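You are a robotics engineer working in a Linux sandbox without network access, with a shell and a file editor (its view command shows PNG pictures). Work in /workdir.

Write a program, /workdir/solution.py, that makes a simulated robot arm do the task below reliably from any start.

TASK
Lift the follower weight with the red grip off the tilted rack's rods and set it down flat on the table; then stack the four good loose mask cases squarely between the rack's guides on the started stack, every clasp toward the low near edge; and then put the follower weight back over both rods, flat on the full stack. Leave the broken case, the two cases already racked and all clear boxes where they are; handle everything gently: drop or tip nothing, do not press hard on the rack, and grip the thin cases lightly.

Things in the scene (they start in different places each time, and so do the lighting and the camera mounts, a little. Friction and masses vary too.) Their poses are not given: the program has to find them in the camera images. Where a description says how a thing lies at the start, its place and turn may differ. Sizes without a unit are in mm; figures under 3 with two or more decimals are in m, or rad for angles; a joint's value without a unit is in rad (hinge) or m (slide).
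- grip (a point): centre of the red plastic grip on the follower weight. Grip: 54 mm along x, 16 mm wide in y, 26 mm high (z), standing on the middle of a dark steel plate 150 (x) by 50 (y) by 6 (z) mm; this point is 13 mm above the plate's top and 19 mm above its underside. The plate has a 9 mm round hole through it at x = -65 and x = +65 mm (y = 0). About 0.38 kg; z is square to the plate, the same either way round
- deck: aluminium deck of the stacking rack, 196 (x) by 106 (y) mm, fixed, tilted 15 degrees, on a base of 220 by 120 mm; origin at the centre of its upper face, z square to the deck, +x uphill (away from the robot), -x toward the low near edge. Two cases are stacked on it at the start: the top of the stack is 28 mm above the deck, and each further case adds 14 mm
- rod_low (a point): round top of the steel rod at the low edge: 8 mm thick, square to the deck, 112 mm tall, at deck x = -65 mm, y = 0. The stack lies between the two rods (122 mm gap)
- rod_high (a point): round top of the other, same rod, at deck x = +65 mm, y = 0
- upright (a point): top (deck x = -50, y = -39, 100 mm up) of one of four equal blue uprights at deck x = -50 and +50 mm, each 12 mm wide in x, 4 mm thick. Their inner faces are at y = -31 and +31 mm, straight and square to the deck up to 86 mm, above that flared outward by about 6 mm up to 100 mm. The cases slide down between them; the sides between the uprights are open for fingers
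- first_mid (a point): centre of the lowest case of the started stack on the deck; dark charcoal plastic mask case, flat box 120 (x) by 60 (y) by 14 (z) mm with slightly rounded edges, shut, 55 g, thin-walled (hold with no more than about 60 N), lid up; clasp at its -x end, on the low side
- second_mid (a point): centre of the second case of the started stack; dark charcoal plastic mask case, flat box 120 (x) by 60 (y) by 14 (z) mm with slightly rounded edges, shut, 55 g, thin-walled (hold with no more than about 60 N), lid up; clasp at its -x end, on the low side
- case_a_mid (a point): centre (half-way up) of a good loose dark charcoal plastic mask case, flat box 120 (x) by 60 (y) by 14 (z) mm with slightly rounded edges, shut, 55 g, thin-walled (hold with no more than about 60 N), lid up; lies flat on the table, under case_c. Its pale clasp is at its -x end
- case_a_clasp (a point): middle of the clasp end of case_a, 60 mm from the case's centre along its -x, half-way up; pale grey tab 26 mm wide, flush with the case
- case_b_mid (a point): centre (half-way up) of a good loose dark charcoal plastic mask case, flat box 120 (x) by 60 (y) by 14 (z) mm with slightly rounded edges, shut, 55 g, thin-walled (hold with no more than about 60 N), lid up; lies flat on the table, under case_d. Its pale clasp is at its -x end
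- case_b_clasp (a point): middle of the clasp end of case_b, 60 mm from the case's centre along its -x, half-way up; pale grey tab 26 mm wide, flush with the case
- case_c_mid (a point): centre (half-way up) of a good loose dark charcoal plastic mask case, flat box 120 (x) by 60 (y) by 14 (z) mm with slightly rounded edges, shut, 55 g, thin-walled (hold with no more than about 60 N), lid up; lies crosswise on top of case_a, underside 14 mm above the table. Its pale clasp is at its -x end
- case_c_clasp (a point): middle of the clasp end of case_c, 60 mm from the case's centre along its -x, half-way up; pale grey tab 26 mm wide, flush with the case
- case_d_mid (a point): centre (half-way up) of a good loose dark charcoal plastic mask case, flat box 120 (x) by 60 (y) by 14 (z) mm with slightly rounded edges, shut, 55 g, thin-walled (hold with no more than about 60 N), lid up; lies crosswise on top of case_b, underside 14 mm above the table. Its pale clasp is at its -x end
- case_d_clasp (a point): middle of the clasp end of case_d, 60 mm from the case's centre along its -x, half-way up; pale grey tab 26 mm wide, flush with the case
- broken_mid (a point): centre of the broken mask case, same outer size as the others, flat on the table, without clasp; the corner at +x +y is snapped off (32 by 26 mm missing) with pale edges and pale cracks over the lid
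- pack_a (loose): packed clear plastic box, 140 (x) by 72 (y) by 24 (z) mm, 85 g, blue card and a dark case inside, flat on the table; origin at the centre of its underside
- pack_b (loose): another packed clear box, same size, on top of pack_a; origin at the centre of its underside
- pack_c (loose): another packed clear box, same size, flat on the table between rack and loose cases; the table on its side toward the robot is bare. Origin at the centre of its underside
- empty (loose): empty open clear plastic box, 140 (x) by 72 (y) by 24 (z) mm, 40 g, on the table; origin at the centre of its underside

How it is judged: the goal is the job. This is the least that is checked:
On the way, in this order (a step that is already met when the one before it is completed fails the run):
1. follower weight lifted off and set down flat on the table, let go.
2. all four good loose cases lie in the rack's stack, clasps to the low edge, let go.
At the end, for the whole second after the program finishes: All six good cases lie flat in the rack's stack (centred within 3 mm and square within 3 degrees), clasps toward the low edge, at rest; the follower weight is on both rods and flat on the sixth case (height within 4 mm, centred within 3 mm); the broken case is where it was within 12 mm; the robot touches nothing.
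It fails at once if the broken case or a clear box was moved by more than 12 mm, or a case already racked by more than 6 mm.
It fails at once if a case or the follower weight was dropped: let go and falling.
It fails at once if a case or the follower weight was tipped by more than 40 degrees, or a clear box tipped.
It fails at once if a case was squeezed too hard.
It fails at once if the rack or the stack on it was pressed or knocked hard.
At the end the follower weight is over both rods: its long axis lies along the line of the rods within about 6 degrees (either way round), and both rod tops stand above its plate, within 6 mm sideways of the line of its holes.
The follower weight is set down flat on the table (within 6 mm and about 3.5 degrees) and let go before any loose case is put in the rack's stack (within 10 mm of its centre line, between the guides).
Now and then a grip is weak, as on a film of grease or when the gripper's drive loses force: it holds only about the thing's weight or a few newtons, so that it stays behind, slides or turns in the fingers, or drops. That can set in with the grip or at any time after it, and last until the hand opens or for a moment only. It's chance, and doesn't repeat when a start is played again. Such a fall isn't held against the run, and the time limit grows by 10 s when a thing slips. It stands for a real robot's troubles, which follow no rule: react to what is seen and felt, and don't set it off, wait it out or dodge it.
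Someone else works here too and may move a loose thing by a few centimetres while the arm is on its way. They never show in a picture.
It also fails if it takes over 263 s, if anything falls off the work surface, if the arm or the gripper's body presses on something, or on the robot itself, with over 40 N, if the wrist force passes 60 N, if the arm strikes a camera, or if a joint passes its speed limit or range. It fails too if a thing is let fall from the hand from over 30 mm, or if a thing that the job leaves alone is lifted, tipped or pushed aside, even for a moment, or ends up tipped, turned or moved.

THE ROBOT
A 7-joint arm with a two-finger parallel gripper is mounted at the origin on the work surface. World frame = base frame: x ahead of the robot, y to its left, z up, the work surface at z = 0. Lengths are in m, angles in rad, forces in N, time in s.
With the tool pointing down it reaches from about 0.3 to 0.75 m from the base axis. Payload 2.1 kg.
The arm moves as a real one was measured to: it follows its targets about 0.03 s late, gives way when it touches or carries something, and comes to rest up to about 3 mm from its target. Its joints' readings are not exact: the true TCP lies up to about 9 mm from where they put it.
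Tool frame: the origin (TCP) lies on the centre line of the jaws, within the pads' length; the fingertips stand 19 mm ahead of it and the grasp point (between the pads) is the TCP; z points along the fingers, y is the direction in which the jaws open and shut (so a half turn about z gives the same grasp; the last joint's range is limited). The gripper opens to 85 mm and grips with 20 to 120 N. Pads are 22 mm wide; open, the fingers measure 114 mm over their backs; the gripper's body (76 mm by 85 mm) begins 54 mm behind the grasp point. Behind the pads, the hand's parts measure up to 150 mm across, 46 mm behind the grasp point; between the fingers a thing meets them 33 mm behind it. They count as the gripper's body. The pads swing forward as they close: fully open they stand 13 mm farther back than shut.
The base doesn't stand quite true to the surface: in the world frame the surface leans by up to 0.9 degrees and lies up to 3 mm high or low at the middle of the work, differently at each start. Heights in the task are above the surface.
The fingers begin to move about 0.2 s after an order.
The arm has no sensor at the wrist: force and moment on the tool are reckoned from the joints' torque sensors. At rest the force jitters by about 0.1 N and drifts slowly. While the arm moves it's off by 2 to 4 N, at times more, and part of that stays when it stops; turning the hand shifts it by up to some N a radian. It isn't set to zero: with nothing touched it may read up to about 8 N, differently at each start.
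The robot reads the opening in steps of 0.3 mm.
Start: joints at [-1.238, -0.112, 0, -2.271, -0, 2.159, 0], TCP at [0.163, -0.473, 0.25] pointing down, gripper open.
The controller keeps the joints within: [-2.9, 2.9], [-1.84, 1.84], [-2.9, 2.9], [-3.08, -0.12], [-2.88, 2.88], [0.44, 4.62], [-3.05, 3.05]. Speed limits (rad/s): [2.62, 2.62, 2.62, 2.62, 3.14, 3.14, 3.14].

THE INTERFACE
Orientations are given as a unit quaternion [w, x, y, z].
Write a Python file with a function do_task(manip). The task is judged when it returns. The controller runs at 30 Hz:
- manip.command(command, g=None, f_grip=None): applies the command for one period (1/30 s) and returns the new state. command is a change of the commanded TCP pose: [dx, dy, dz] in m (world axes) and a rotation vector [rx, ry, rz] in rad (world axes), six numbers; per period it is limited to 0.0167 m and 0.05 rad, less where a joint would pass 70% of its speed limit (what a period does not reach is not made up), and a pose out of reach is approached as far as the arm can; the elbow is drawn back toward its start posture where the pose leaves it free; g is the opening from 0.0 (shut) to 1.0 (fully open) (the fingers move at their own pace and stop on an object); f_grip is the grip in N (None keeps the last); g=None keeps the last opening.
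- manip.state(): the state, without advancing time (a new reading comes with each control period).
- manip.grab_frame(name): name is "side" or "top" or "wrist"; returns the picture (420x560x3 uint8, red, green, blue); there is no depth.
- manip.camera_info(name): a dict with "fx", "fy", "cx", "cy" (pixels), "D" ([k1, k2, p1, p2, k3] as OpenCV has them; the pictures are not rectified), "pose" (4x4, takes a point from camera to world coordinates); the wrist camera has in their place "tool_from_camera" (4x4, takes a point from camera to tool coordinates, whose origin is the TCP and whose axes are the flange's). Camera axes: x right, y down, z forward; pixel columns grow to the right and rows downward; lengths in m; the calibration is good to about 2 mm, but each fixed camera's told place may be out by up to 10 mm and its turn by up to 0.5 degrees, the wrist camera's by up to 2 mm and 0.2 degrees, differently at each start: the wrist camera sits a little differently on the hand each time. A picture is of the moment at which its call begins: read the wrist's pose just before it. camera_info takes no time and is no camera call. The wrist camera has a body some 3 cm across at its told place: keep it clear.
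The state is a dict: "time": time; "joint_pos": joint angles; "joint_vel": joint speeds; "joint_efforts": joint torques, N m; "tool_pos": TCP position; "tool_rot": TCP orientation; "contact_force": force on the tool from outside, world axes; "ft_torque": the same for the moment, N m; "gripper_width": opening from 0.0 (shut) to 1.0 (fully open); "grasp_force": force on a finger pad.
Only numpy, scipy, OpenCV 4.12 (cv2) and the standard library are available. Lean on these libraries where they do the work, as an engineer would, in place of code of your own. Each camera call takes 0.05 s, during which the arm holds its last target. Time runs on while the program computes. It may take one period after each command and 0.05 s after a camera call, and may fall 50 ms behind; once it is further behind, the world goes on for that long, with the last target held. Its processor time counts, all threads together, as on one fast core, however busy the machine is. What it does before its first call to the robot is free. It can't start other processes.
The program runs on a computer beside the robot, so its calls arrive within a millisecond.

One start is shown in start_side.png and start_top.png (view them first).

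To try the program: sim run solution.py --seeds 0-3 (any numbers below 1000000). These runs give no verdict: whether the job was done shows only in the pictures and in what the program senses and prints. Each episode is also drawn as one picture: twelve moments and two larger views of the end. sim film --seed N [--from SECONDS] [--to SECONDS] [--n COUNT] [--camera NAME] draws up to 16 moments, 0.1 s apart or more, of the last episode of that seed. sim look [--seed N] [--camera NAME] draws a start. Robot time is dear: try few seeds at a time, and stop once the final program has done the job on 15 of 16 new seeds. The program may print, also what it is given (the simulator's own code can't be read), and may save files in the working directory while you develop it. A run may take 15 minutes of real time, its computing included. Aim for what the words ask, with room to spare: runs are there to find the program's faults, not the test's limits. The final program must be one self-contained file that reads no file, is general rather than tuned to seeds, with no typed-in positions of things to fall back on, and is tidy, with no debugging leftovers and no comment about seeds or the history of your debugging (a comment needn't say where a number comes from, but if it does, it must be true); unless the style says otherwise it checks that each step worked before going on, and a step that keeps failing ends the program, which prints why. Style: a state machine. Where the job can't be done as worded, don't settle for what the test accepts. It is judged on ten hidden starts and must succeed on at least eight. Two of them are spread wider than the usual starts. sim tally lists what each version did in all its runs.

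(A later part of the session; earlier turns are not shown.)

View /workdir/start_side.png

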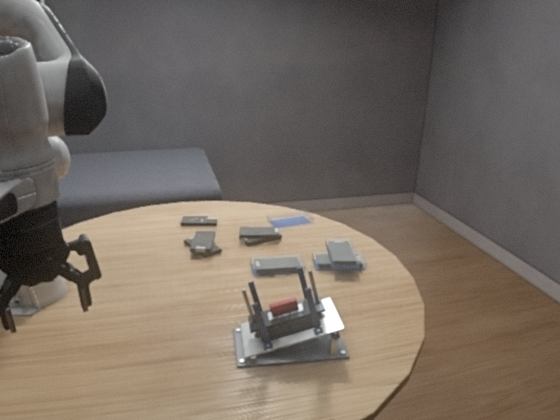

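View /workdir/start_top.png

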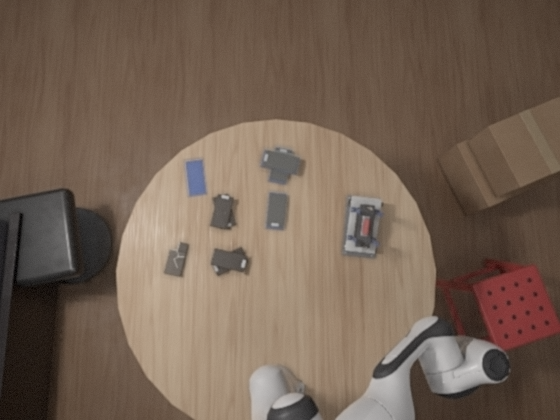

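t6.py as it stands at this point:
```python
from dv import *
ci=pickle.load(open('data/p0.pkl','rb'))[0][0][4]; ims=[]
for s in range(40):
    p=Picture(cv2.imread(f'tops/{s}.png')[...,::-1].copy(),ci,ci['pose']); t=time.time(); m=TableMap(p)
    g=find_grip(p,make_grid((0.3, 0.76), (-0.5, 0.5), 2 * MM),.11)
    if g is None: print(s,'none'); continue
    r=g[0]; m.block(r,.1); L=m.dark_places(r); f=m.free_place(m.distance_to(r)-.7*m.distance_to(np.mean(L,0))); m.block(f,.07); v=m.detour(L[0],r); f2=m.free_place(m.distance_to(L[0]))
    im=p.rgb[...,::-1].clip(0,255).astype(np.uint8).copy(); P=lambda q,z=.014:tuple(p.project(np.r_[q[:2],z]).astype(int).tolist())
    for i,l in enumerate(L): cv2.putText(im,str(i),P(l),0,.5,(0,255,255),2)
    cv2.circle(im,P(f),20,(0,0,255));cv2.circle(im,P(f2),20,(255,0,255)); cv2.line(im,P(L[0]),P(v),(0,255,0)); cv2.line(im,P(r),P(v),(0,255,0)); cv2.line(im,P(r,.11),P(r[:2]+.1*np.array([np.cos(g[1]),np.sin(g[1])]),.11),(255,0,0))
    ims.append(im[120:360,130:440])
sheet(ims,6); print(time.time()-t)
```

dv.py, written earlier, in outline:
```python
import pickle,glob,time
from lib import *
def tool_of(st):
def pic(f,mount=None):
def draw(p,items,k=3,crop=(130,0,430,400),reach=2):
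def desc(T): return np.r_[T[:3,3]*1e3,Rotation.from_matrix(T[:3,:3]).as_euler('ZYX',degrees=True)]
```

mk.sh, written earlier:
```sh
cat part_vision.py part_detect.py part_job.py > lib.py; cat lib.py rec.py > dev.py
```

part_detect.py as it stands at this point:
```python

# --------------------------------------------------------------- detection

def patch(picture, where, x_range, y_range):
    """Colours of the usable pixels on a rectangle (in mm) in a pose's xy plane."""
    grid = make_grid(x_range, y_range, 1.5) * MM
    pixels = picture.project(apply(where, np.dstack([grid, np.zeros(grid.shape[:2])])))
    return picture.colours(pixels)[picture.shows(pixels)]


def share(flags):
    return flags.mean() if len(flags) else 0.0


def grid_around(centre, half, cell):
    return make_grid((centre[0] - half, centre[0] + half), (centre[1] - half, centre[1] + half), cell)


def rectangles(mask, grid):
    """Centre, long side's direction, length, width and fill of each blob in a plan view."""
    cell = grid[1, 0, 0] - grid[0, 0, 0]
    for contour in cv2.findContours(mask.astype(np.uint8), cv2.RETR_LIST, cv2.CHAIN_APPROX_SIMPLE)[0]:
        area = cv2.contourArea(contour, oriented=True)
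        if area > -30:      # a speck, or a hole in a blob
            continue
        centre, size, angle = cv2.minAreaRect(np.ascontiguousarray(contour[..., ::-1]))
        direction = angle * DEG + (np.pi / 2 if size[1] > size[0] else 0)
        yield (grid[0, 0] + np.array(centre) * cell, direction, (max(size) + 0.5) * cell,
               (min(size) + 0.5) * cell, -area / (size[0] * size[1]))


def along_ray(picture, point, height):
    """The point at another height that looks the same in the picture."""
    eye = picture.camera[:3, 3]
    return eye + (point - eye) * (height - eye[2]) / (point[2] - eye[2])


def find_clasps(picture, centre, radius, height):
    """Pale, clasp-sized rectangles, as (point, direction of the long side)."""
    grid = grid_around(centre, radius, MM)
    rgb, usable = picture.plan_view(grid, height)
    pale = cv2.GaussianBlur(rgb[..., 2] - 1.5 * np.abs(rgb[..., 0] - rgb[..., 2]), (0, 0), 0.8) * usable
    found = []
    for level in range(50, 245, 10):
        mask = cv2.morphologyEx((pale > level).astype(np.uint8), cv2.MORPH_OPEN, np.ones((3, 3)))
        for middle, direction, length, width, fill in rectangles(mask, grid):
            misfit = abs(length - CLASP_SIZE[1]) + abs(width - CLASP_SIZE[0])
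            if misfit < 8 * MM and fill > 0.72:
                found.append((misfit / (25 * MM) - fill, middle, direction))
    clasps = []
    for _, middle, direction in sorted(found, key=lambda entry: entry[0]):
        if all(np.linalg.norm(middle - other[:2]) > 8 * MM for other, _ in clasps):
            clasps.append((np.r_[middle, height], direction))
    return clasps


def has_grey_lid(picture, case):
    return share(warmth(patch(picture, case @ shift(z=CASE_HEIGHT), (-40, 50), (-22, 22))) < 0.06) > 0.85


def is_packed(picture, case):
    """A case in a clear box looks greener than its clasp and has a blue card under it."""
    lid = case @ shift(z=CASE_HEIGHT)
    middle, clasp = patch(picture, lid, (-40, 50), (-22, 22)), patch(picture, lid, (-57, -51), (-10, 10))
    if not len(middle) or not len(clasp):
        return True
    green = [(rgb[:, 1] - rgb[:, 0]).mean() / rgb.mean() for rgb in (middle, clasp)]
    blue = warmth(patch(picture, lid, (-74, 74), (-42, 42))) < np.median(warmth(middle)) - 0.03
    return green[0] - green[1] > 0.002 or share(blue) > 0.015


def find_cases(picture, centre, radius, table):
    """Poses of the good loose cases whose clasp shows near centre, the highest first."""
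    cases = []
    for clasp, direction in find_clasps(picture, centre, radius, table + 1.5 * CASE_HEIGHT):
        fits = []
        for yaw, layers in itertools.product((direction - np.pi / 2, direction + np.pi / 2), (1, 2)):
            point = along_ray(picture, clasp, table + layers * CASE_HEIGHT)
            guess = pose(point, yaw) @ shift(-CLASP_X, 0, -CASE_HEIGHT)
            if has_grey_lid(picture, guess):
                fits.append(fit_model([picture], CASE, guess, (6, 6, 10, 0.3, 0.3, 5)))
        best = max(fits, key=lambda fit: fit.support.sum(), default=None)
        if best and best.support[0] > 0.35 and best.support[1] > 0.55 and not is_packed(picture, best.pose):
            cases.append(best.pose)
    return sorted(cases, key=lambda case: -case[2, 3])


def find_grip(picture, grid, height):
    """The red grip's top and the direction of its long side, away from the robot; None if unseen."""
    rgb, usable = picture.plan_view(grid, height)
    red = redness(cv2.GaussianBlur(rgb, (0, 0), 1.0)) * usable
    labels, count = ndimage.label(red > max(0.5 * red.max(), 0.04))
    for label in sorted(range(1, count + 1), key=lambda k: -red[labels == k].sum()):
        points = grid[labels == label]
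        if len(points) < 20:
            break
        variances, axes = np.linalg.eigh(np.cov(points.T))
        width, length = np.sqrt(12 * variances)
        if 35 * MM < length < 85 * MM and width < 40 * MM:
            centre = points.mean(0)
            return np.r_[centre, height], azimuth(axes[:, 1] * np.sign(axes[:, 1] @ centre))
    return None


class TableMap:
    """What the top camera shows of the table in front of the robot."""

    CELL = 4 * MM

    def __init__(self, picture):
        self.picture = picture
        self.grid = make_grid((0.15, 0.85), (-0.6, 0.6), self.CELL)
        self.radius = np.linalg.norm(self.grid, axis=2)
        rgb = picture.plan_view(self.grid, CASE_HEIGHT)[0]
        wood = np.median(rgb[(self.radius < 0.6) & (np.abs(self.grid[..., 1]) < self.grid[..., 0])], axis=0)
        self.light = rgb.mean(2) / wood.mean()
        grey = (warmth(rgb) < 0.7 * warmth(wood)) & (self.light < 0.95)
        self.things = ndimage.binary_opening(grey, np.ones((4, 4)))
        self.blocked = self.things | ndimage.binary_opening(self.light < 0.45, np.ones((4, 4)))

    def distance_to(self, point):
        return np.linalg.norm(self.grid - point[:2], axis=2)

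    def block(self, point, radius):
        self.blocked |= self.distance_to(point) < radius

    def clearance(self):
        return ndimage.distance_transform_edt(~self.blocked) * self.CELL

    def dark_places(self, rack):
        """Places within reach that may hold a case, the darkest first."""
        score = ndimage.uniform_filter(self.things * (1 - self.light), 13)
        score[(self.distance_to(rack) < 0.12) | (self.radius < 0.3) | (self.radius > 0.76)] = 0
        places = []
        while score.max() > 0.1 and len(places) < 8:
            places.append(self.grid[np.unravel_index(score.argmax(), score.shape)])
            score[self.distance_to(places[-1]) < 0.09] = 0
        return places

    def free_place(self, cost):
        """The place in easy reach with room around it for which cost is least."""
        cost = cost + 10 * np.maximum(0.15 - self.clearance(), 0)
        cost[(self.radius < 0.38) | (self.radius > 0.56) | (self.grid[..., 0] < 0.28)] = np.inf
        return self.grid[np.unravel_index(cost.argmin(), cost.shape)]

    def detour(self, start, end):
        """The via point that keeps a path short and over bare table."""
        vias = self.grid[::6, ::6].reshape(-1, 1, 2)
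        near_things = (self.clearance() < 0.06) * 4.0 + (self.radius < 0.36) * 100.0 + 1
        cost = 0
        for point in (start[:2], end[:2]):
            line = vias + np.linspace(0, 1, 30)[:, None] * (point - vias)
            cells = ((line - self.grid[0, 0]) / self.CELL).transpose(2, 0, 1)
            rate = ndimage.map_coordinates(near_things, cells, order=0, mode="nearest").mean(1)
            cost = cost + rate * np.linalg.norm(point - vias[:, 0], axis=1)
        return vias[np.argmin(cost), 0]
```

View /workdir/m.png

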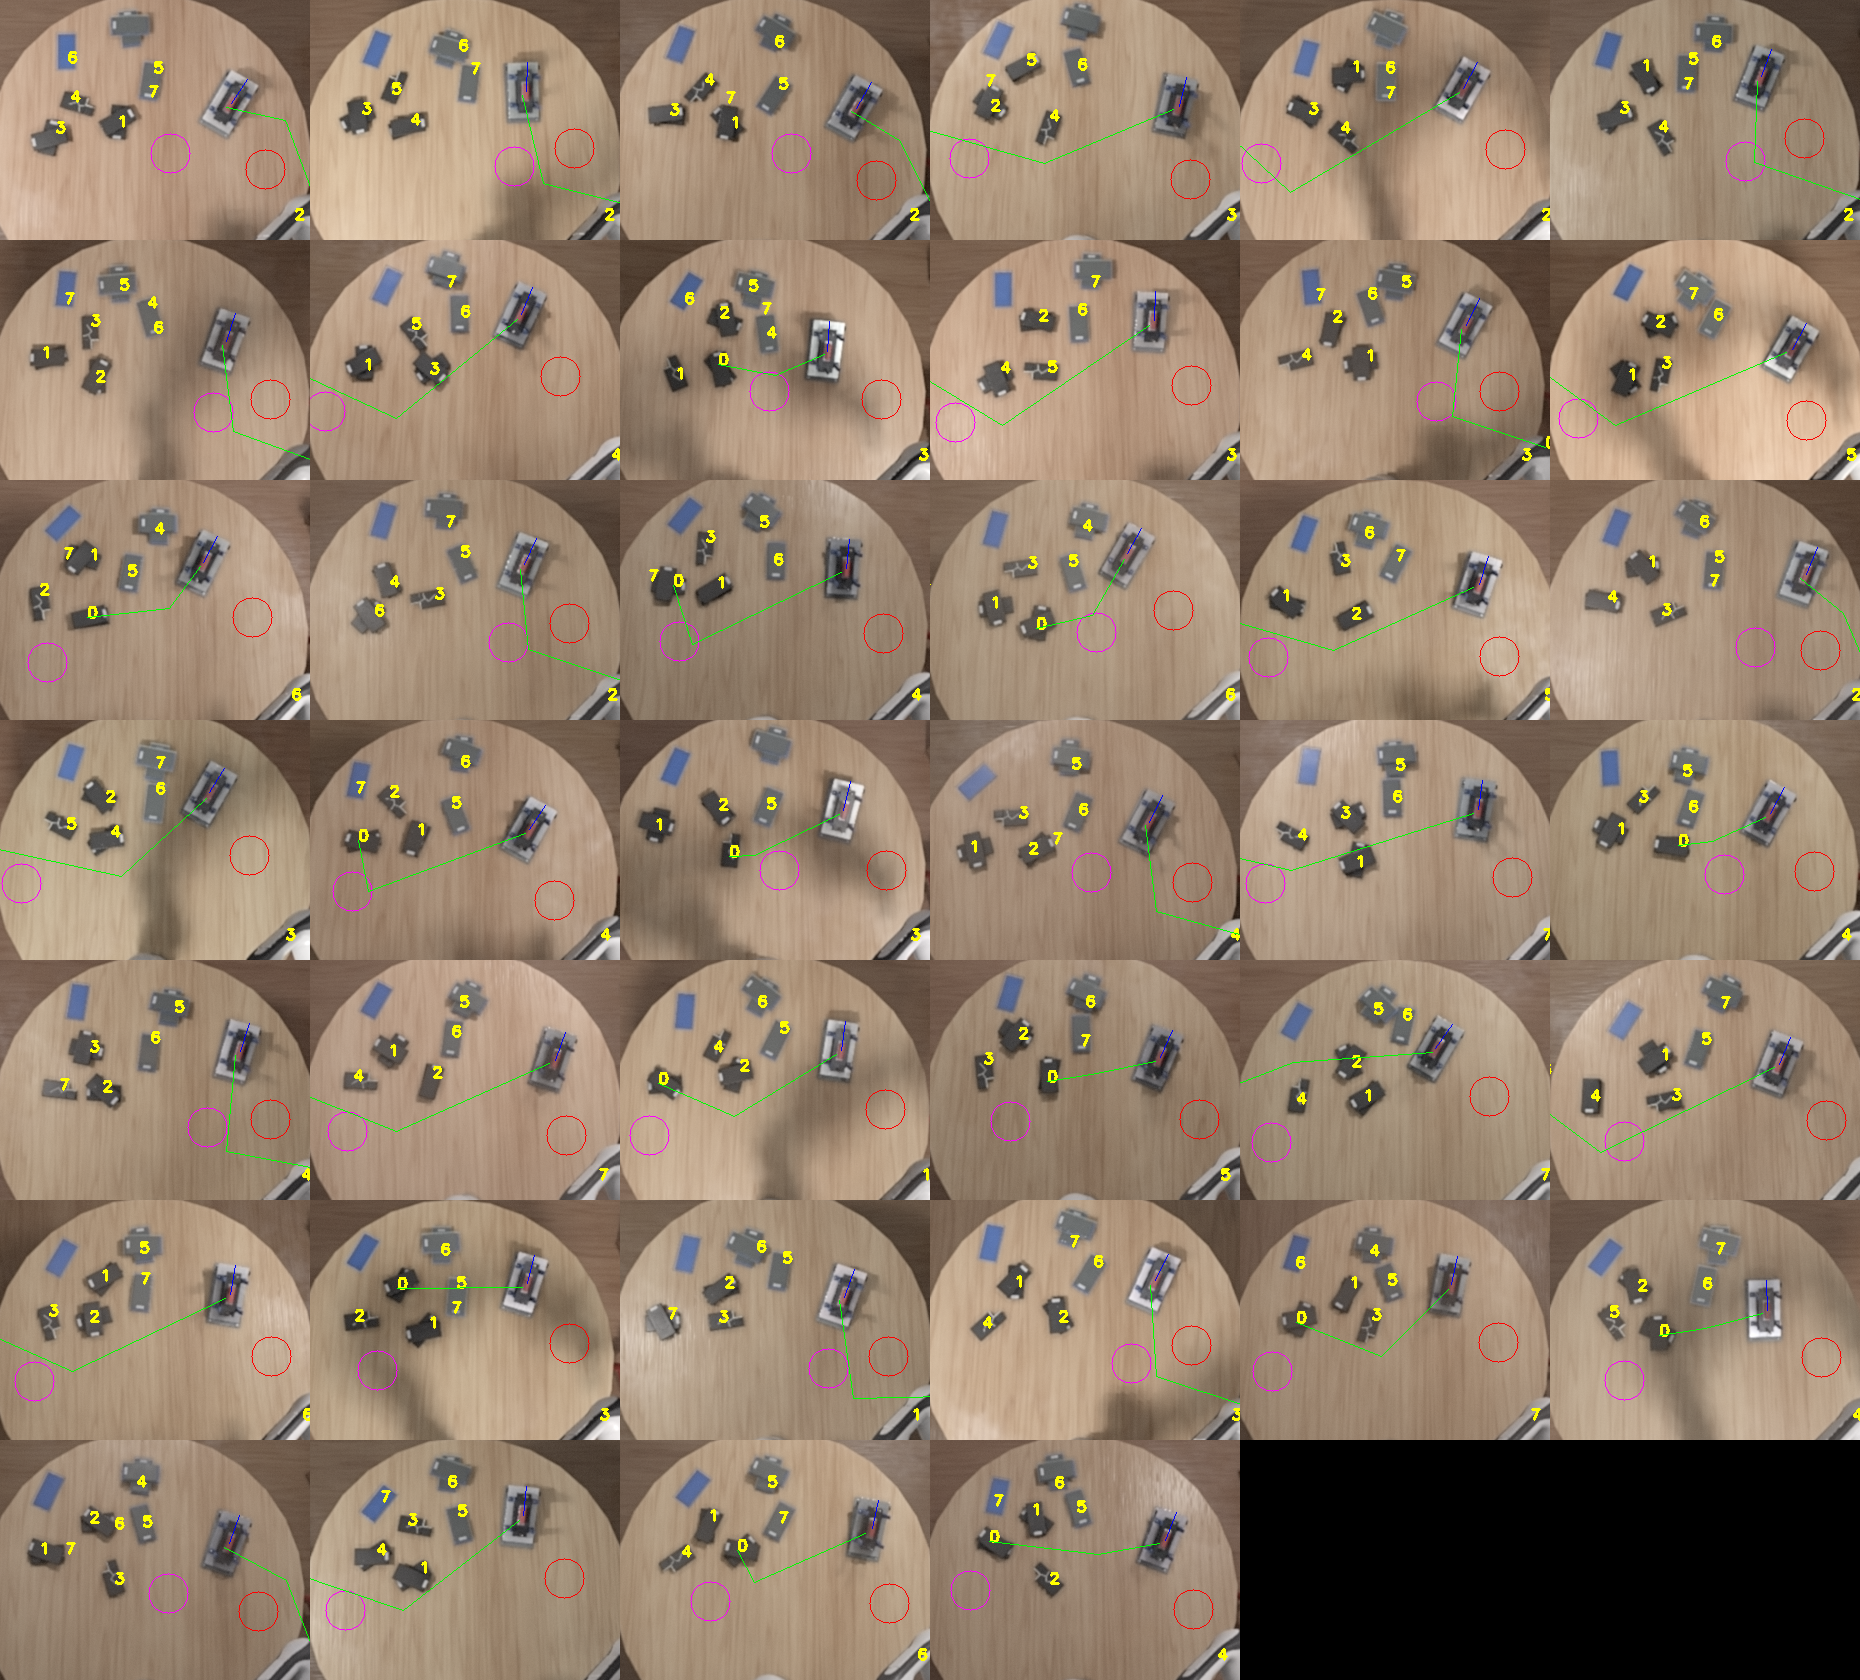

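```bash
cd /workdir; python3 - <<'E'
s=open('part_detect.py').read()
s=s.replace('''        self.light = rgb.mean(2) / wood.mean()
        grey = (warmth(rgb) < 0.7 * warmth(wood)) & (self.light < 0.95)
        self.things = ndimage.binary_opening(grey, np.ones((4, 4)))
        self.blocked = self.things | ndimage.binary_opening(self.light < 0.45, np.ones((4, 4)))
''','''        light, warm = rgb.mean(2) / wood.mean(), warmth(rgb) / warmth(wood)
        grey = ndimage.binary_opening((warm < 0.7) & (light < 0.95), np.ones((4, 4)))
        self.blocked = grey | ndimage.binary_opening(light < 0.45, np.ones((4, 4)))
        # What runs out of the map is the arm, or lies beyond the table.
        rim = np.pad(np.zeros(np.subtract(grey.shape, 2), bool), 1, constant_values=True)
        things = grey & ~ndimage.binary_propagation(rim & grey, mask=grey)
        self.charcoal = things * (1 - light + np.minimum(warm, 0))
''').replace("self.things * (1 - self.light), 13","self.charcoal, 13").replace("len(places) < 8","len(places) < 6")
open('part_detect.py','w').write(s)
E
sh mk.sh; python3 t6.py; sim run dev.py --seeds 0
```

View /workdir/m.png

```text
0.2926805019378662
seed 0: ran (123.97 s, 1.35 s of it while the program computed)
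  peaks (forces smoothed over 0.04 s; joint_speed as a share of its limit): {'wrist_N': 7.08, 'joint_speed': 0.47}
  printed:
       0.0 s  locate_rack
       3.8 s  DBG rack [ 0.543  -0.2888  0.0501] [0.99 0.76 0.89 0.   0.77 0.   0.87 0.   0.8  0.   0.86 0.   0.37 0.8 ] leads [[0.47, 0.11], [0.45, 0.32], [0.56, 0.28], [0.67, -0.02], [0.58, -0.0], [0.38, 0.38]]
       3.8 s  DBG follower [-0.31  0.1  28.77 -0.11 -0.01 -0.01] [0.37 0.81]
       3.8 s  lift_follower_off
      10.3 s  DBG held [-1.11  0.08  0.13  0.14  0.23 -0.1 ] [0.92 0.89] w 14.4
      10.3 s  set_follower_down
      13.5 s  DBG table 3.7 exp -1.9
      15.5 s  DBG on table [ 204.7 -552.2   -1.4] 0.0 [0.04 0.19]
      15.5 s  set_follower_down failed: the follower does not lie flat on the table
      15.5 s  recover
      16.6 s  inspect_rack
      18.2 s  DBG count 2 [-0.56  0.18 -1.11 -0.01  0.04 -0.06] [0.92 0.96]
      18.2 s  DBG count 3 [ 0.79  1.49 -0.38 -0.01 -0.02  0.05] [0.49 0.35]
      18.2 s  find_case
      19.9 s  DBG cases []
      22.4 s  DBG cases [[487.5, 102.4, 18.0, 119.1], [485.3, 99.4, 2.9, -5.9], [433.8, 343.1, -0.2, 166.1]]
      22.4 s  pick_case
      26.8 s  DBG lid 35.1 seen 32.6
      27.4 s  DBG last [ 0.37 -1.21 -0.44 -0.04  0.06 -0.06] [0.7 1. ]
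      30.2 s  DBG held [ 0.62  0.21 -2.27 -0.01  0.18 -0.14] [0.96 1.  ] w 58.9
      30.2 s  carry_to_rack
      33.6 s  insert
      34.0 s  DBG held [ 0.48  0.14 -2.15  0.03  0.04 -0.04] [0.99 0.94] w 58.9
      34.0 s  DBG rack at hover [-0.12  1.   -0.06  0.08 -0.03  0.02] [1.   0.76 0.   0.   0.57 0.   0.   0.   1.   0.   0.  ]
      39.1 s  DBG short -0.9
      40.8 s  inspect_rack
      41.5 s  DBG count 2 [-1.3  -0.93  0.14  0.   -0.01 -0.25] [0.36 0.85]
      41.5 s  DBG count 3 [-0.44  0.1  -1.08 -0.    0.05 -0.06] [0.93 0.9 ]
      41.5 s  find_case
      43.6 s  DBG cases [[431.6, 337.3, 3.2, 169.5], [485.0, 99.5, 3.1, -5.8]]
      43.6 s  pick_case
      46.6 s  DBG lid 21.1 seen 17.3
      47.2 s  DBG last [-0.03  1.26 -0.81 -0.12  0.53 -0.23] [0.68 0.65]
      50.1 s  DBG held [ 0.05  0.17 -2.71 -0.03 -0.23  0.08] [0.98 1.  ] w 58.9
      50.1 s  carry_to_rack
      52.4 s  insert
      52.8 s  DBG held [ 0.05  0.22 -2.53 -0.03 -0.22  0.12] [0.95 0.73] w 58.9
      52.8 s  DBG rack at hover [-0.11  0.98 -0.06  0.07 -0.06 -0.01] [1.   0.68 0.   0.   0.57 0.   0.   0.   1.   0.   0.  ]
      57.8 s  DBG short -1.8
      59.3 s  inspect_rack
      60.0 s  DBG count 3 [-1.43 -1.18  0.12  0.   -0.01 -0.45] [0.43 0.85]
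      60.0 s  DBG count 4 [-0.56 -0.21 -1.31 -0.01  0.02 -0.16] [0.95 0.65]
      60.0 s  find_case
      62.9 s  DBG cases [[430.2, 337.9, 19.9, -75.9], [432.9, 336.4, 7.1, 167.0]]
      62.9 s  pick_case
      67.4 s  DBG lid 37.5 seen 34.1
      68.0 s  DBG last [-0.07  1.38 -0.2   0.   -0.09  0.53] [0.55 0.9 ]
      70.8 s  DBG held [ 0.32  0.15 -3.51 -0.03  0.59 -0.09] [1.   0.85] w 58.9
      70.8 s  carry_to_rack
      74.4 s  insert
      74.8 s  DBG held [ 0.1   0.2  -3.03 -0.04  0.84 -0.02] [0.96 1.  ] w 58.9
      74.8 s  DBG rack at hover [-0.19  1.36 -0.07  0.06 -0.   -0.01] [1.   0.7  0.   0.   0.29 0.   0.   0.   1.   0.   0.  ]
      79.3 s  DBG short -1.6
      80.8 s  inspect_rack
      81.5 s  DBG count 4 [-1.53 -0.39  0.08 -0.   -0.01 -0.46] [0.4  0.85]
      81.5 s  DBG count 5 [-0.55  0.67 -1.37 -0.01  0.03 -0.14] [0.89 0.65]
      81.5 s  find_case
      84.4 s  DBG cases [[433.3, 337.7, 5.6, 166.2]]
      84.4 s  pick_case
      88.9 s  DBG lid 23.5 seen 20.2
      89.5 s  DBG last [ 0.53 -1.43 -0.4  -0.02 -0.02  0.11] [0.59 1.  ]
      92.4 s  DBG held [ 0.96  0.1  -2.64  0.03  0.03  0.01] [0.96 0.85] w 58.9
      92.4 s  carry_to_rack
      96.6 s  insert
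      97.0 s  DBG held [ 0.61  0.16 -2.53  0.09  0.33 -0.05] [0.97 0.92] w 58.9
      97.0 s  DBG rack at hover [ 0.03  0.78  0.    0.09 -0.03  0.02] [1.   0.84 0.   0.   0.86 0.   0.   0.   0.   0.   0.  ]
     101.2 s  DBG short -1.4
     102.5 s  inspect_rack
     103.3 s  DBG count 5 [-1.64 -0.95  0.17 -0.   -0.01 -0.35] [0.36 0.85]
     103.3 s  DBG count 6 [-0.55  0.23 -1.11 -0.02  0.02 -0.16] [0.92 0.65]
     103.3 s  pick_follower
     105.0 s  DBG on table [ 199.2 -558.4   -2.3] 0.0 [0.02 0.21]
     105.0 s  pick_follower failed: the follower does not lie flat on the table
     105.0 s  recover
     106.1 s  inspect_rack
     107.7 s  DBG count 6 [-0.66  0.07 -1.29 -0.01  0.03 -0.15] [0.92 0.65]
     107.7 s  pick_follower
     109.4 s  DBG on table [ 199.4 -558.7   -2.2] 0.0 [0.01 0.23]
     109.4 s  pick_follower failed: the follower does not lie flat on the table
     109.4 s  recover
     110.5 s  inspect_rack
     112.0 s  DBG count 6 [-0.65  0.01 -1.33 -0.02  0.04 -0.13] [0.91 0.67]
     112.0 s  pick_follower
     113.7 s  DBG on table [ 199.4 -558.5   -2.2] 0.0 [0.01 0.19]
     113.7 s  pick_follower failed: the follower does not lie flat on the table
     113.7 s  recover
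     114.8 s  inspect_rack
     116.4 s  DBG count 6 [-0.66  0.01 -1.35 -0.02  0.04 -0.14] [0.92 0.65]
     116.4 s  pick_follower
     118.1 s  DBG on table [ 199.3 -558.8   -1.9] 0.0 [0.01 0.23]
     118.1 s  pick_follower failed: the follower does not lie flat on the table
     118.1 s  recover
     119.2 s  inspect_rack
     120.8 s  DBG count 6 [-0.67  0.02 -1.35 -0.02  0.04 -0.13] [0.92 0.67]
     120.8 s  pick_follower
     122.5 s  DBG on table [ 199.4 -558.7   -2.4] 0.0 [0.01 0.23]
     122.5 s  pick_follower failed: the follower does not lie flat on the table
     122.5 s  giving up after 5 failures without progress
    saved runs/66439.pkl
seed 0 drawn, picture: /workdir/pics/film_9_0.png
1 run
```

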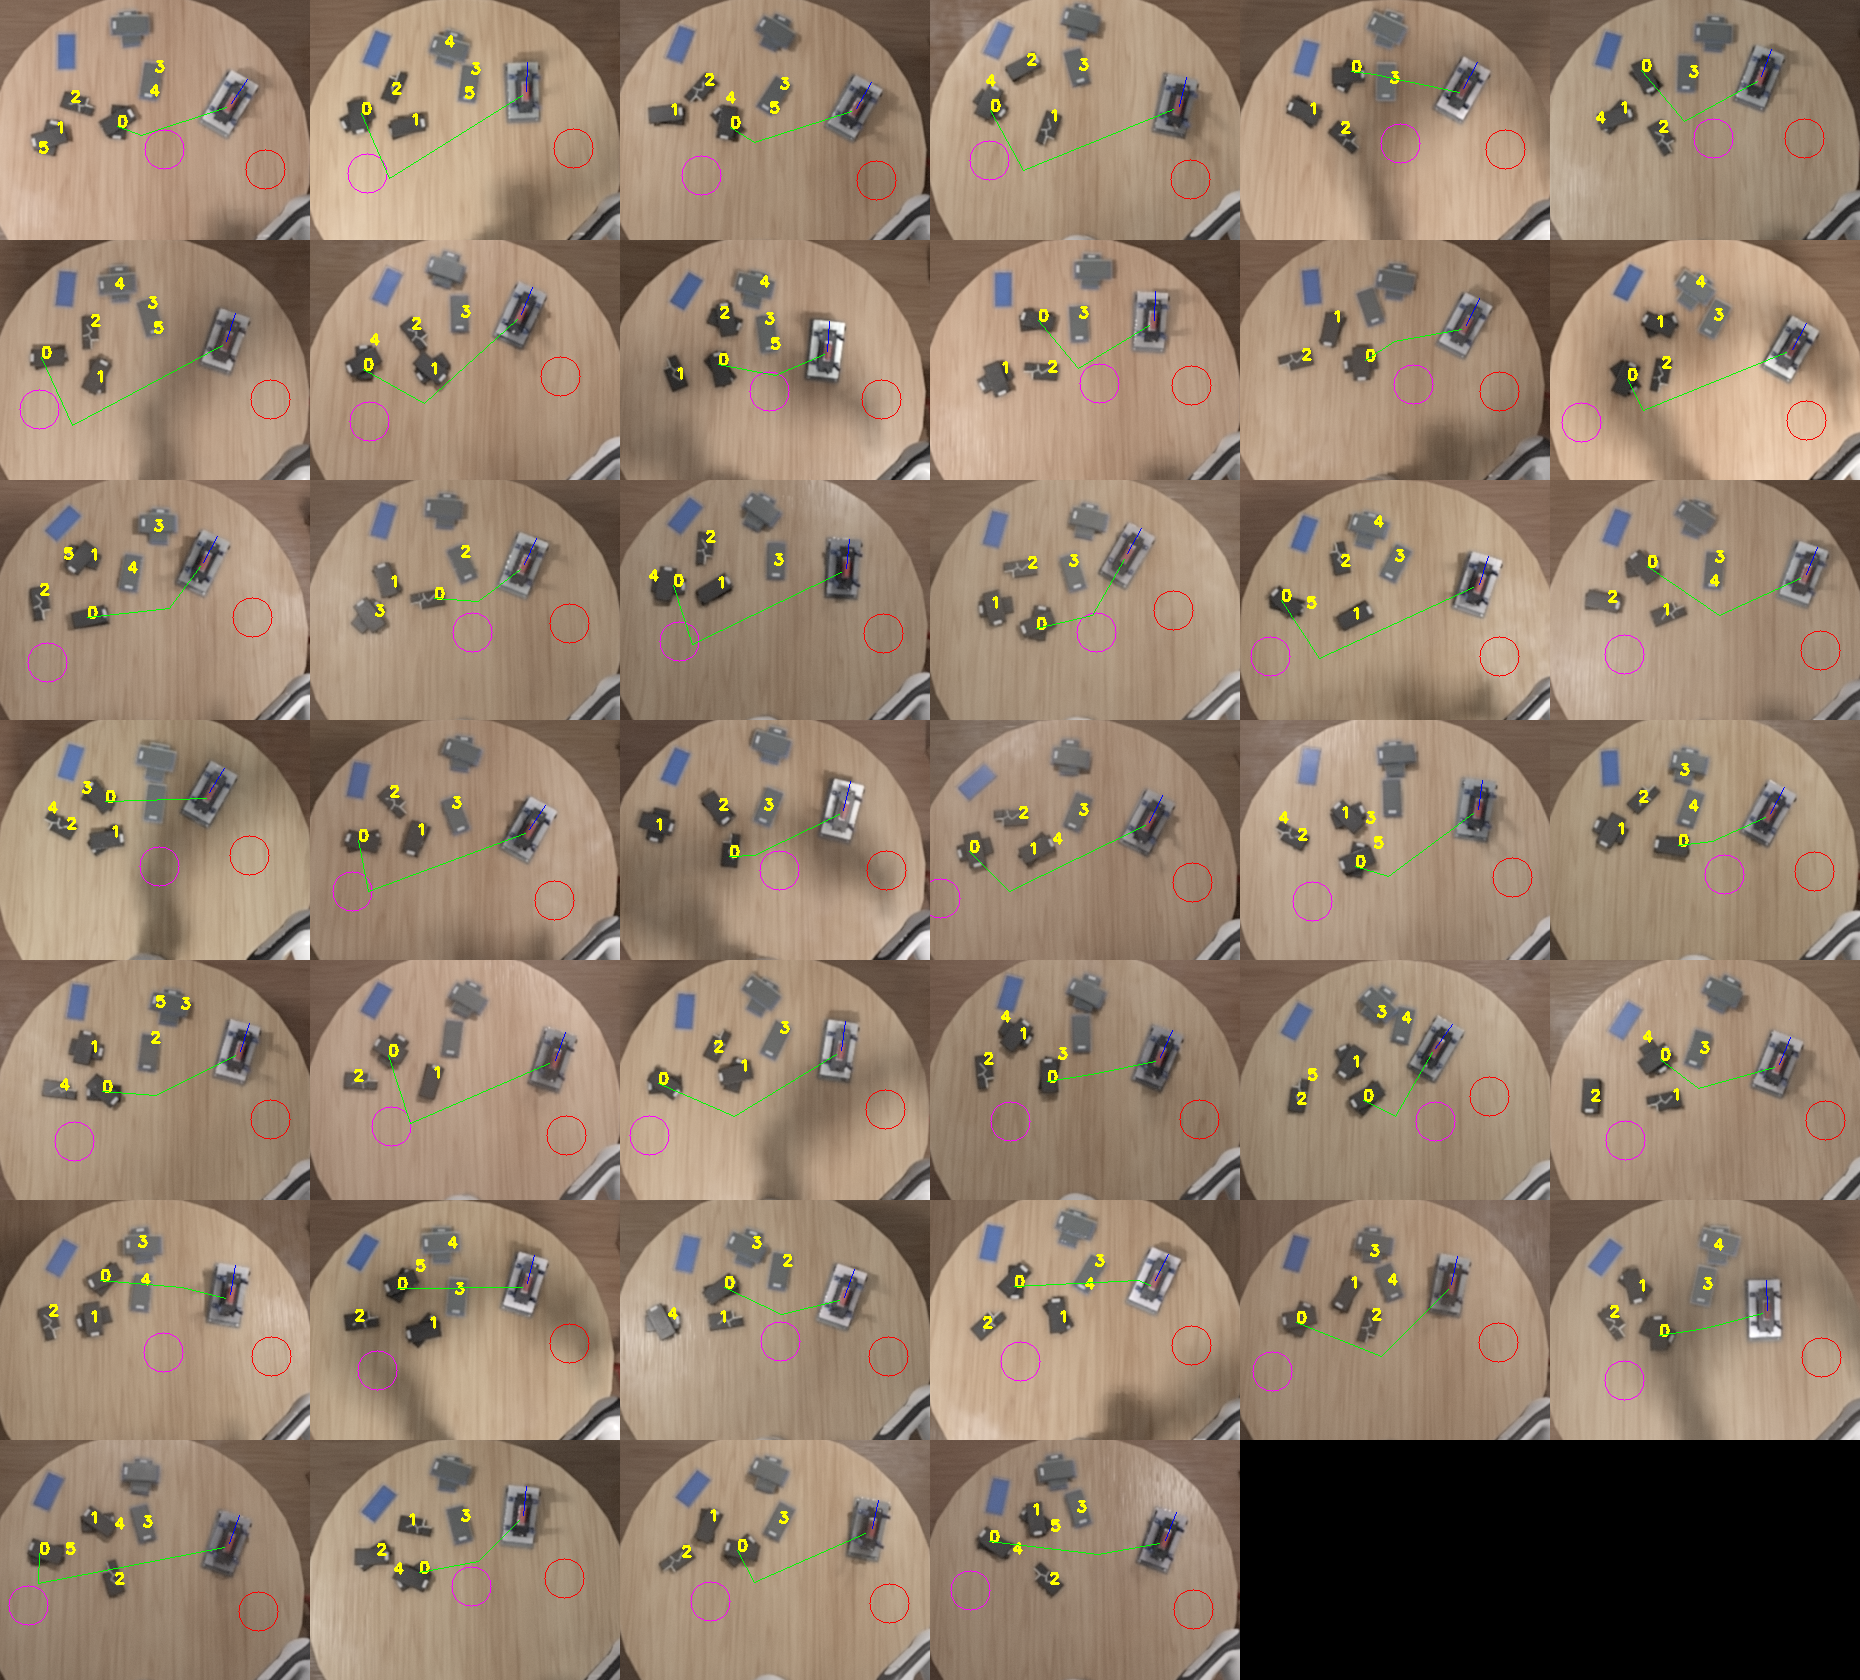

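```bash
cd /workdir; cat > t7.py <<'E'
from dv import *
fr,log,marks=pickle.load(open('runs/66439.pkl','rb'))
print([(i,f[0],round(f[2]['time'],1)) for i,f in enumerate(fr)])
ims=[]
def mark(t): return [m for m in marks if m[0]<=t][-1]
for f in fr:
    if f[0]=='insert' or (f[0]=='lift_follower_off'):
        p=pic(f); m=mark(f[2]['time']+ (0.3 if f[0]!='insert' else 0)); M=CASE if f[0]=='insert' else FOLLOWER
        h=fit_model([p],M,p.tool@m[3],(3,1,2,.5,2,.7)).pose
        R=rack_with_stack(m[4])+placed(M,inv(m[2])@h); r=fit_model([p],R,m[2],(2,2,.5,.1,.1,.2),(4,2,2)).pose
        ims.append(draw(p,[(M,h),(R,r)],k=3,crop=(170,70,420,370)))
f=[f for f in fr if f[0]=='inspect_rack'][1]; p=pic(f); ims.append(draw(p,[(CASE,fit_model([p],CASE,marks[-1][2]@shift(z=.028),(1,1,.1,.1,.1,.5),(3,2)).pose)],k=3,crop=(170,10,420,310)))
sheet([ims[i] for i in (0,1,3,5)],2)
T=np.array([l[0]['time'] for l in log]); R=marks[-1][2]
for l in log:
    s=l[0]
    if 34<s['time']<39.8 and round(s['time']*30)%3==0 or 26.5<s['time']<26.9: print('%.2f'%s['time'],desc(inv(R)@tool_of(s)@DOWN),R[:3,:3].T@s['contact_force'],'%.1f %.1f'%(s['grasp_force'],s['gripper_width']*85))
E
python3 t7.py
```

View /workdir/m.png

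```text
[(0, 'locate_rack', 0.0), (1, 'locate_rack', 2.0), (2, 'locate_rack', 3.0), (3, 'locate_rack', 3.8), (4, 'lift_follower_off', 10.3), (5, 'set_follower_down', 15.5), (6, 'inspect_rack', 18.2), (7, 'find_case', 19.9), (8, 'find_case', 22.4), (9, 'pick_case', 24.7), (10, 'pick_case', 27.4), (11, 'pick_case', 30.2), (12, 'insert', 34.0), (13, 'inspect_rack', 41.5), (14, 'find_case', 43.6), (15, 'pick_case', 44.6), (16, 'pick_case', 47.2), (17, 'pick_case', 50.1), (18, 'insert', 52.8), (19, 'inspect_rack', 60.0), (20, 'find_case', 62.9), (21, 'pick_case', 65.3), (22, 'pick_case', 68.0), (23, 'pick_case', 70.8), (24, 'insert', 74.8), (25, 'inspect_rack', 81.5), (26, 'find_case', 84.4), (27, 'pick_case', 87.0), (28, 'pick_case', 89.5), (29, 'pick_case', 92.4), (30, 'insert', 97.0), (31, 'inspect_rack', 103.3), (32, 'pick_follower', 105.0), (33, 'inspect_rack', 107.7), (34, 'pick_follower', 109.4), (35, 'inspect_rack', 112.0), (36, 'pick_follower', 113.7), (37, 'inspect_rack', 116.4), (38, 'pick_follower', 118.1), (39, 'inspect_rack', 120.8), (40, 'pick_follower', 122.5)]
26.52 [-244.86  304.33   69.85  149.34  -13.21    7.64] [ 1.91 -3.75 -4.1 ] 0.0 45.1
26.55 [-245.    304.33   69.34  149.34  -13.21    7.63] [ 1.44 -3.93 -5.  ] 0.0 45.1
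26.58 [-245.21  304.37   68.83  149.34  -13.21    7.63] [ 1.7 -4.9 -5.2] 0.0 45.1
26.62 [-245.48  304.48   68.36  149.35  -13.22    7.63] [ 1.67 -4.96 -6.59] 0.0 45.1
26.65 [-245.72  304.58   67.92  149.36  -13.22    7.63] [ 1.53 -4.38 -5.69] 0.0 45.1
26.68 [-245.77  304.77   67.6   149.36  -13.21    7.59] [ 1.91 -5.66  1.88] 4.1 45.1
26.72 [-245.54  304.98   67.61  149.35  -13.18    7.53] [ 1.9  -3.8  -5.02] 0.0 45.1
26.75 [-245.52  305.03   67.5   149.35  -13.18    7.52] [ 2.99 -4.84 -0.47] 2.8 45.1
26.78 [-245.55  305.04   67.48  149.35  -13.18    7.52] [ 3.01 -4.85 -0.65] 2.5 45.1
26.82 [-245.55  305.04   67.48  149.36  -13.18    7.52] [ 3.29 -5.01 -0.36] 2.5 45.1
26.85 [-245.55  305.04   67.47  149.36  -13.18    7.52] [ 2.84 -5.13 -0.01] 2.7 45.1
26.88 [-245.53  305.02   67.46  149.36  -13.18    7.52] [ 3.04 -5.41  0.11] 2.8 45.1
34.20 [ -1.35   0.05 142.68   0.17  -0.12   0.08] [-3.86  1.97 -6.33] 34.2 58.9
34.30 [ -1.36   0.2  142.66   0.17  -0.12   0.11] [-3.77  2.01 -5.98] 34.2 58.9
34.40 [ -1.39   1.06 142.64   0.24  -0.12   0.16] [-2.57  1.51 -7.37] 34.2 58.9
34.50 [ -1.26   1.35 142.6    0.21  -0.12   0.18] [-2.58  0.86 -5.43] 34.2 58.9
34.60 [ -1.21   1.36 142.47   0.19  -0.11   0.2 ] [-2.88  1.28 -5.17] 34.2 58.9
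34.70 [ -1.09   1.38 142.35   0.11  -0.09   0.21] [-3.64  1.63 -3.81] 34.2 58.9
34.80 [ -0.96   1.21 141.38   0.05  -0.02   0.19] [-2.89  1.01 -4.8 ] 34.2 58.9
34.90 [ -1.17   0.93 139.53   0.06   0.13   0.1 ] [-3.89  1.52 -5.66] 34.2 58.9
35.00 [ -0.66   0.89 138.11   0.06   0.03   0.06] [-4.64  3.1  -5.85] 34.2 58.9
35.10 [ -0.4    0.92 136.73   0.06  -0.05   0.06] [-3.22  2.9  -5.49] 34.2 58.9
35.20 [ -0.59   0.8  135.2    0.05  -0.04   0.05] [-4.91  1.48 -5.06] 34.2 58.9
35.30 [ -0.61   0.77 133.69   0.05  -0.06   0.05] [-4.56  1.1  -4.41] 34.2 58.9
35.40 [ -0.71   0.88 132.19   0.06  -0.07   0.05] [-3.08  0.9  -5.54] 34.2 58.9
35.50 [ -0.82   0.86 130.66   0.06  -0.08   0.05] [-3.15  1.16 -4.39] 34.2 58.9
35.60 [ -0.89   0.76 129.16   0.05  -0.08   0.05] [-4.04  0.88 -4.72] 34.2 58.9
35.70 [ -0.83   0.78 127.66   0.05  -0.08   0.05] [-4.46  1.76 -3.87] 34.2 58.9
35.80 [ -0.71   0.83 126.2    0.06  -0.1    0.05] [-4.75  0.08 -3.77] 34.2 58.9
35.90 [ -0.39   0.83 124.89   0.05  -0.14   0.06] [-3.58  1.14 -3.1 ] 34.2 58.9
36.00 [ -0.31   0.79 123.4    0.05  -0.14   0.05] [-2.76  1.94 -2.06] 34.2 58.9
36.10 [ -0.25   0.82 122.38   0.07  -0.15   0.05] [-2.36  2.44 -3.44] 34.2 58.9
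36.20 [ -0.3    0.8  122.22   0.07  -0.14   0.06] [-2.03  2.72 -3.34] 34.2 58.9
36.30 [ -0.32   0.77 120.56   0.06  -0.14   0.06] [-3.93  2.78 -4.59] 34.2 58.9
36.40 [ -0.27   0.73 116.21   0.07  -0.15   0.03] [-2.99  2.33 -4.87] 34.2 58.9
36.50 [ -0.24   0.66 111.71   0.08  -0.15   0.  ] [-3.77  2.1  -5.28] 34.2 58.9
36.60 [ -0.22   0.67 108.52   0.08  -0.15  -0.01] [-3.87  1.82 -3.63] 34.2 58.9
36.70 [ -0.23   0.65 105.56   0.09  -0.15  -0.01] [-3.35  1.93 -2.96] 34.2 58.9
36.80 [ -0.22   0.62 102.01   0.09  -0.15  -0.02] [-2.13  1.89 -3.49] 34.2 58.9
36.90 [-0.21  0.57 98.24  0.09 -0.15 -0.04] [-2.38  3.25 -4.68] 34.2 58.9
37.00 [-0.21  0.61 94.75  0.1  -0.15 -0.04] [-3.19  1.78 -5.58] 34.2 58.9
37.10 [-0.23  0.6  91.37  0.1  -0.15 -0.05] [-2.46  1.72 -3.13] 34.2 58.9
37.20 [-0.2   0.56 87.91  0.1  -0.15 -0.05] [-1.12 -0.06 -3.92] 34.2 58.9
37.30 [-0.2   0.58 84.35  0.1  -0.15 -0.05] [-3.55  1.47 -4.26] 34.2 58.9
37.40 [-0.18  0.57 80.85  0.1  -0.15 -0.06] [-2.59  2.83 -3.9 ] 34.2 58.9
37.50 [-0.18  0.6  77.39  0.1  -0.15 -0.06] [-2.24  1.63 -5.01] 34.2 58.9
37.60 [-0.18  0.58 73.91  0.1  -0.15 -0.06] [-2.44  1.23 -5.74] 34.2 58.9
37.70 [-0.17  0.58 70.4   0.1  -0.15 -0.06] [-3.83  1.78 -3.92] 34.2 58.9
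37.80 [-0.17  0.57 66.9   0.1  -0.15 -0.06] [-4.02  2.92 -3.64] 34.2 58.9
37.90 [-0.15  0.61 63.42  0.1  -0.15 -0.06] [-3.15  0.83 -3.55] 34.2 58.9
38.00 [-0.16  0.63 59.93  0.1  -0.15 -0.06] [-3.77  1.8  -3.85] 34.2 58.9
38.10 [-0.16  0.61 56.43  0.1  -0.14 -0.06] [-1.8   1.56 -4.55] 34.2 58.9
38.20 [-0.11  0.59 53.02  0.09 -0.15 -0.06] [-1.03  1.41 -4.08] 34.2 58.9
38.30 [-0.07  0.62 51.69  0.08 -0.16 -0.05] [-1.57  2.97 -6.18] 34.2 58.9
38.40 [ 0.02  0.76 51.74  0.08 -0.17 -0.04] [-1.72  2.83 -5.12] 34.2 58.9
38.50 [-0.12  0.8  51.55  0.07 -0.14 -0.02] [-2.16  3.2  -5.28] 34.2 58.9
38.60 [-0.15  0.76 50.6   0.06 -0.13 -0.02] [-3.24  1.64 -5.48] 34.2 58.9
38.70 [-0.14  0.71 49.06  0.06 -0.13 -0.02] [-2.49  2.91 -5.12] 34.2 58.9
38.80 [-0.12  0.76 47.69  0.06 -0.14 -0.02] [-2.61  1.69 -5.75] 34.2 58.9
38.90 [-0.14  0.73 46.61  0.06 -0.13 -0.02] [-2.16  2.59 -5.09] 34.2 58.9
39.00 [-0.14  0.77 45.54  0.06 -0.13 -0.02] [-3.91  2.86 -3.57] 34.2 58.9
39.10 [ 0.07  0.84 45.22  0.07 -0.16 -0.01] [-6.06  2.97  0.85] 34.7 58.9
39.20 [ 0.06  0.83 45.21  0.06 -0.15  0.  ] [-6.18  2.91  0.87] 34.7 58.9
39.30 [ 0.07  0.87 45.2   0.07 -0.16  0.  ] [-6.2   2.9   1.18] 34.7 58.9
39.40 [-0.29  0.77 44.49  0.06 -0.1  -0.01] [-2.49  2.53 -3.26] 0.0 66.9
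39.50 [-0.49  0.74 43.05  0.06 -0.1  -0.02] [-4.29  1.77 -4.29] 0.0 74.9
39.60 [-0.17  0.82 43.03  0.07 -0.14 -0.02] [-4.19  2.58 -3.59] 0.0 74.9
39.70 [ 0.11  0.79 43.15  0.06 -0.17 -0.02] [-4.49  2.36 -2.86] 0.0 74.9
```

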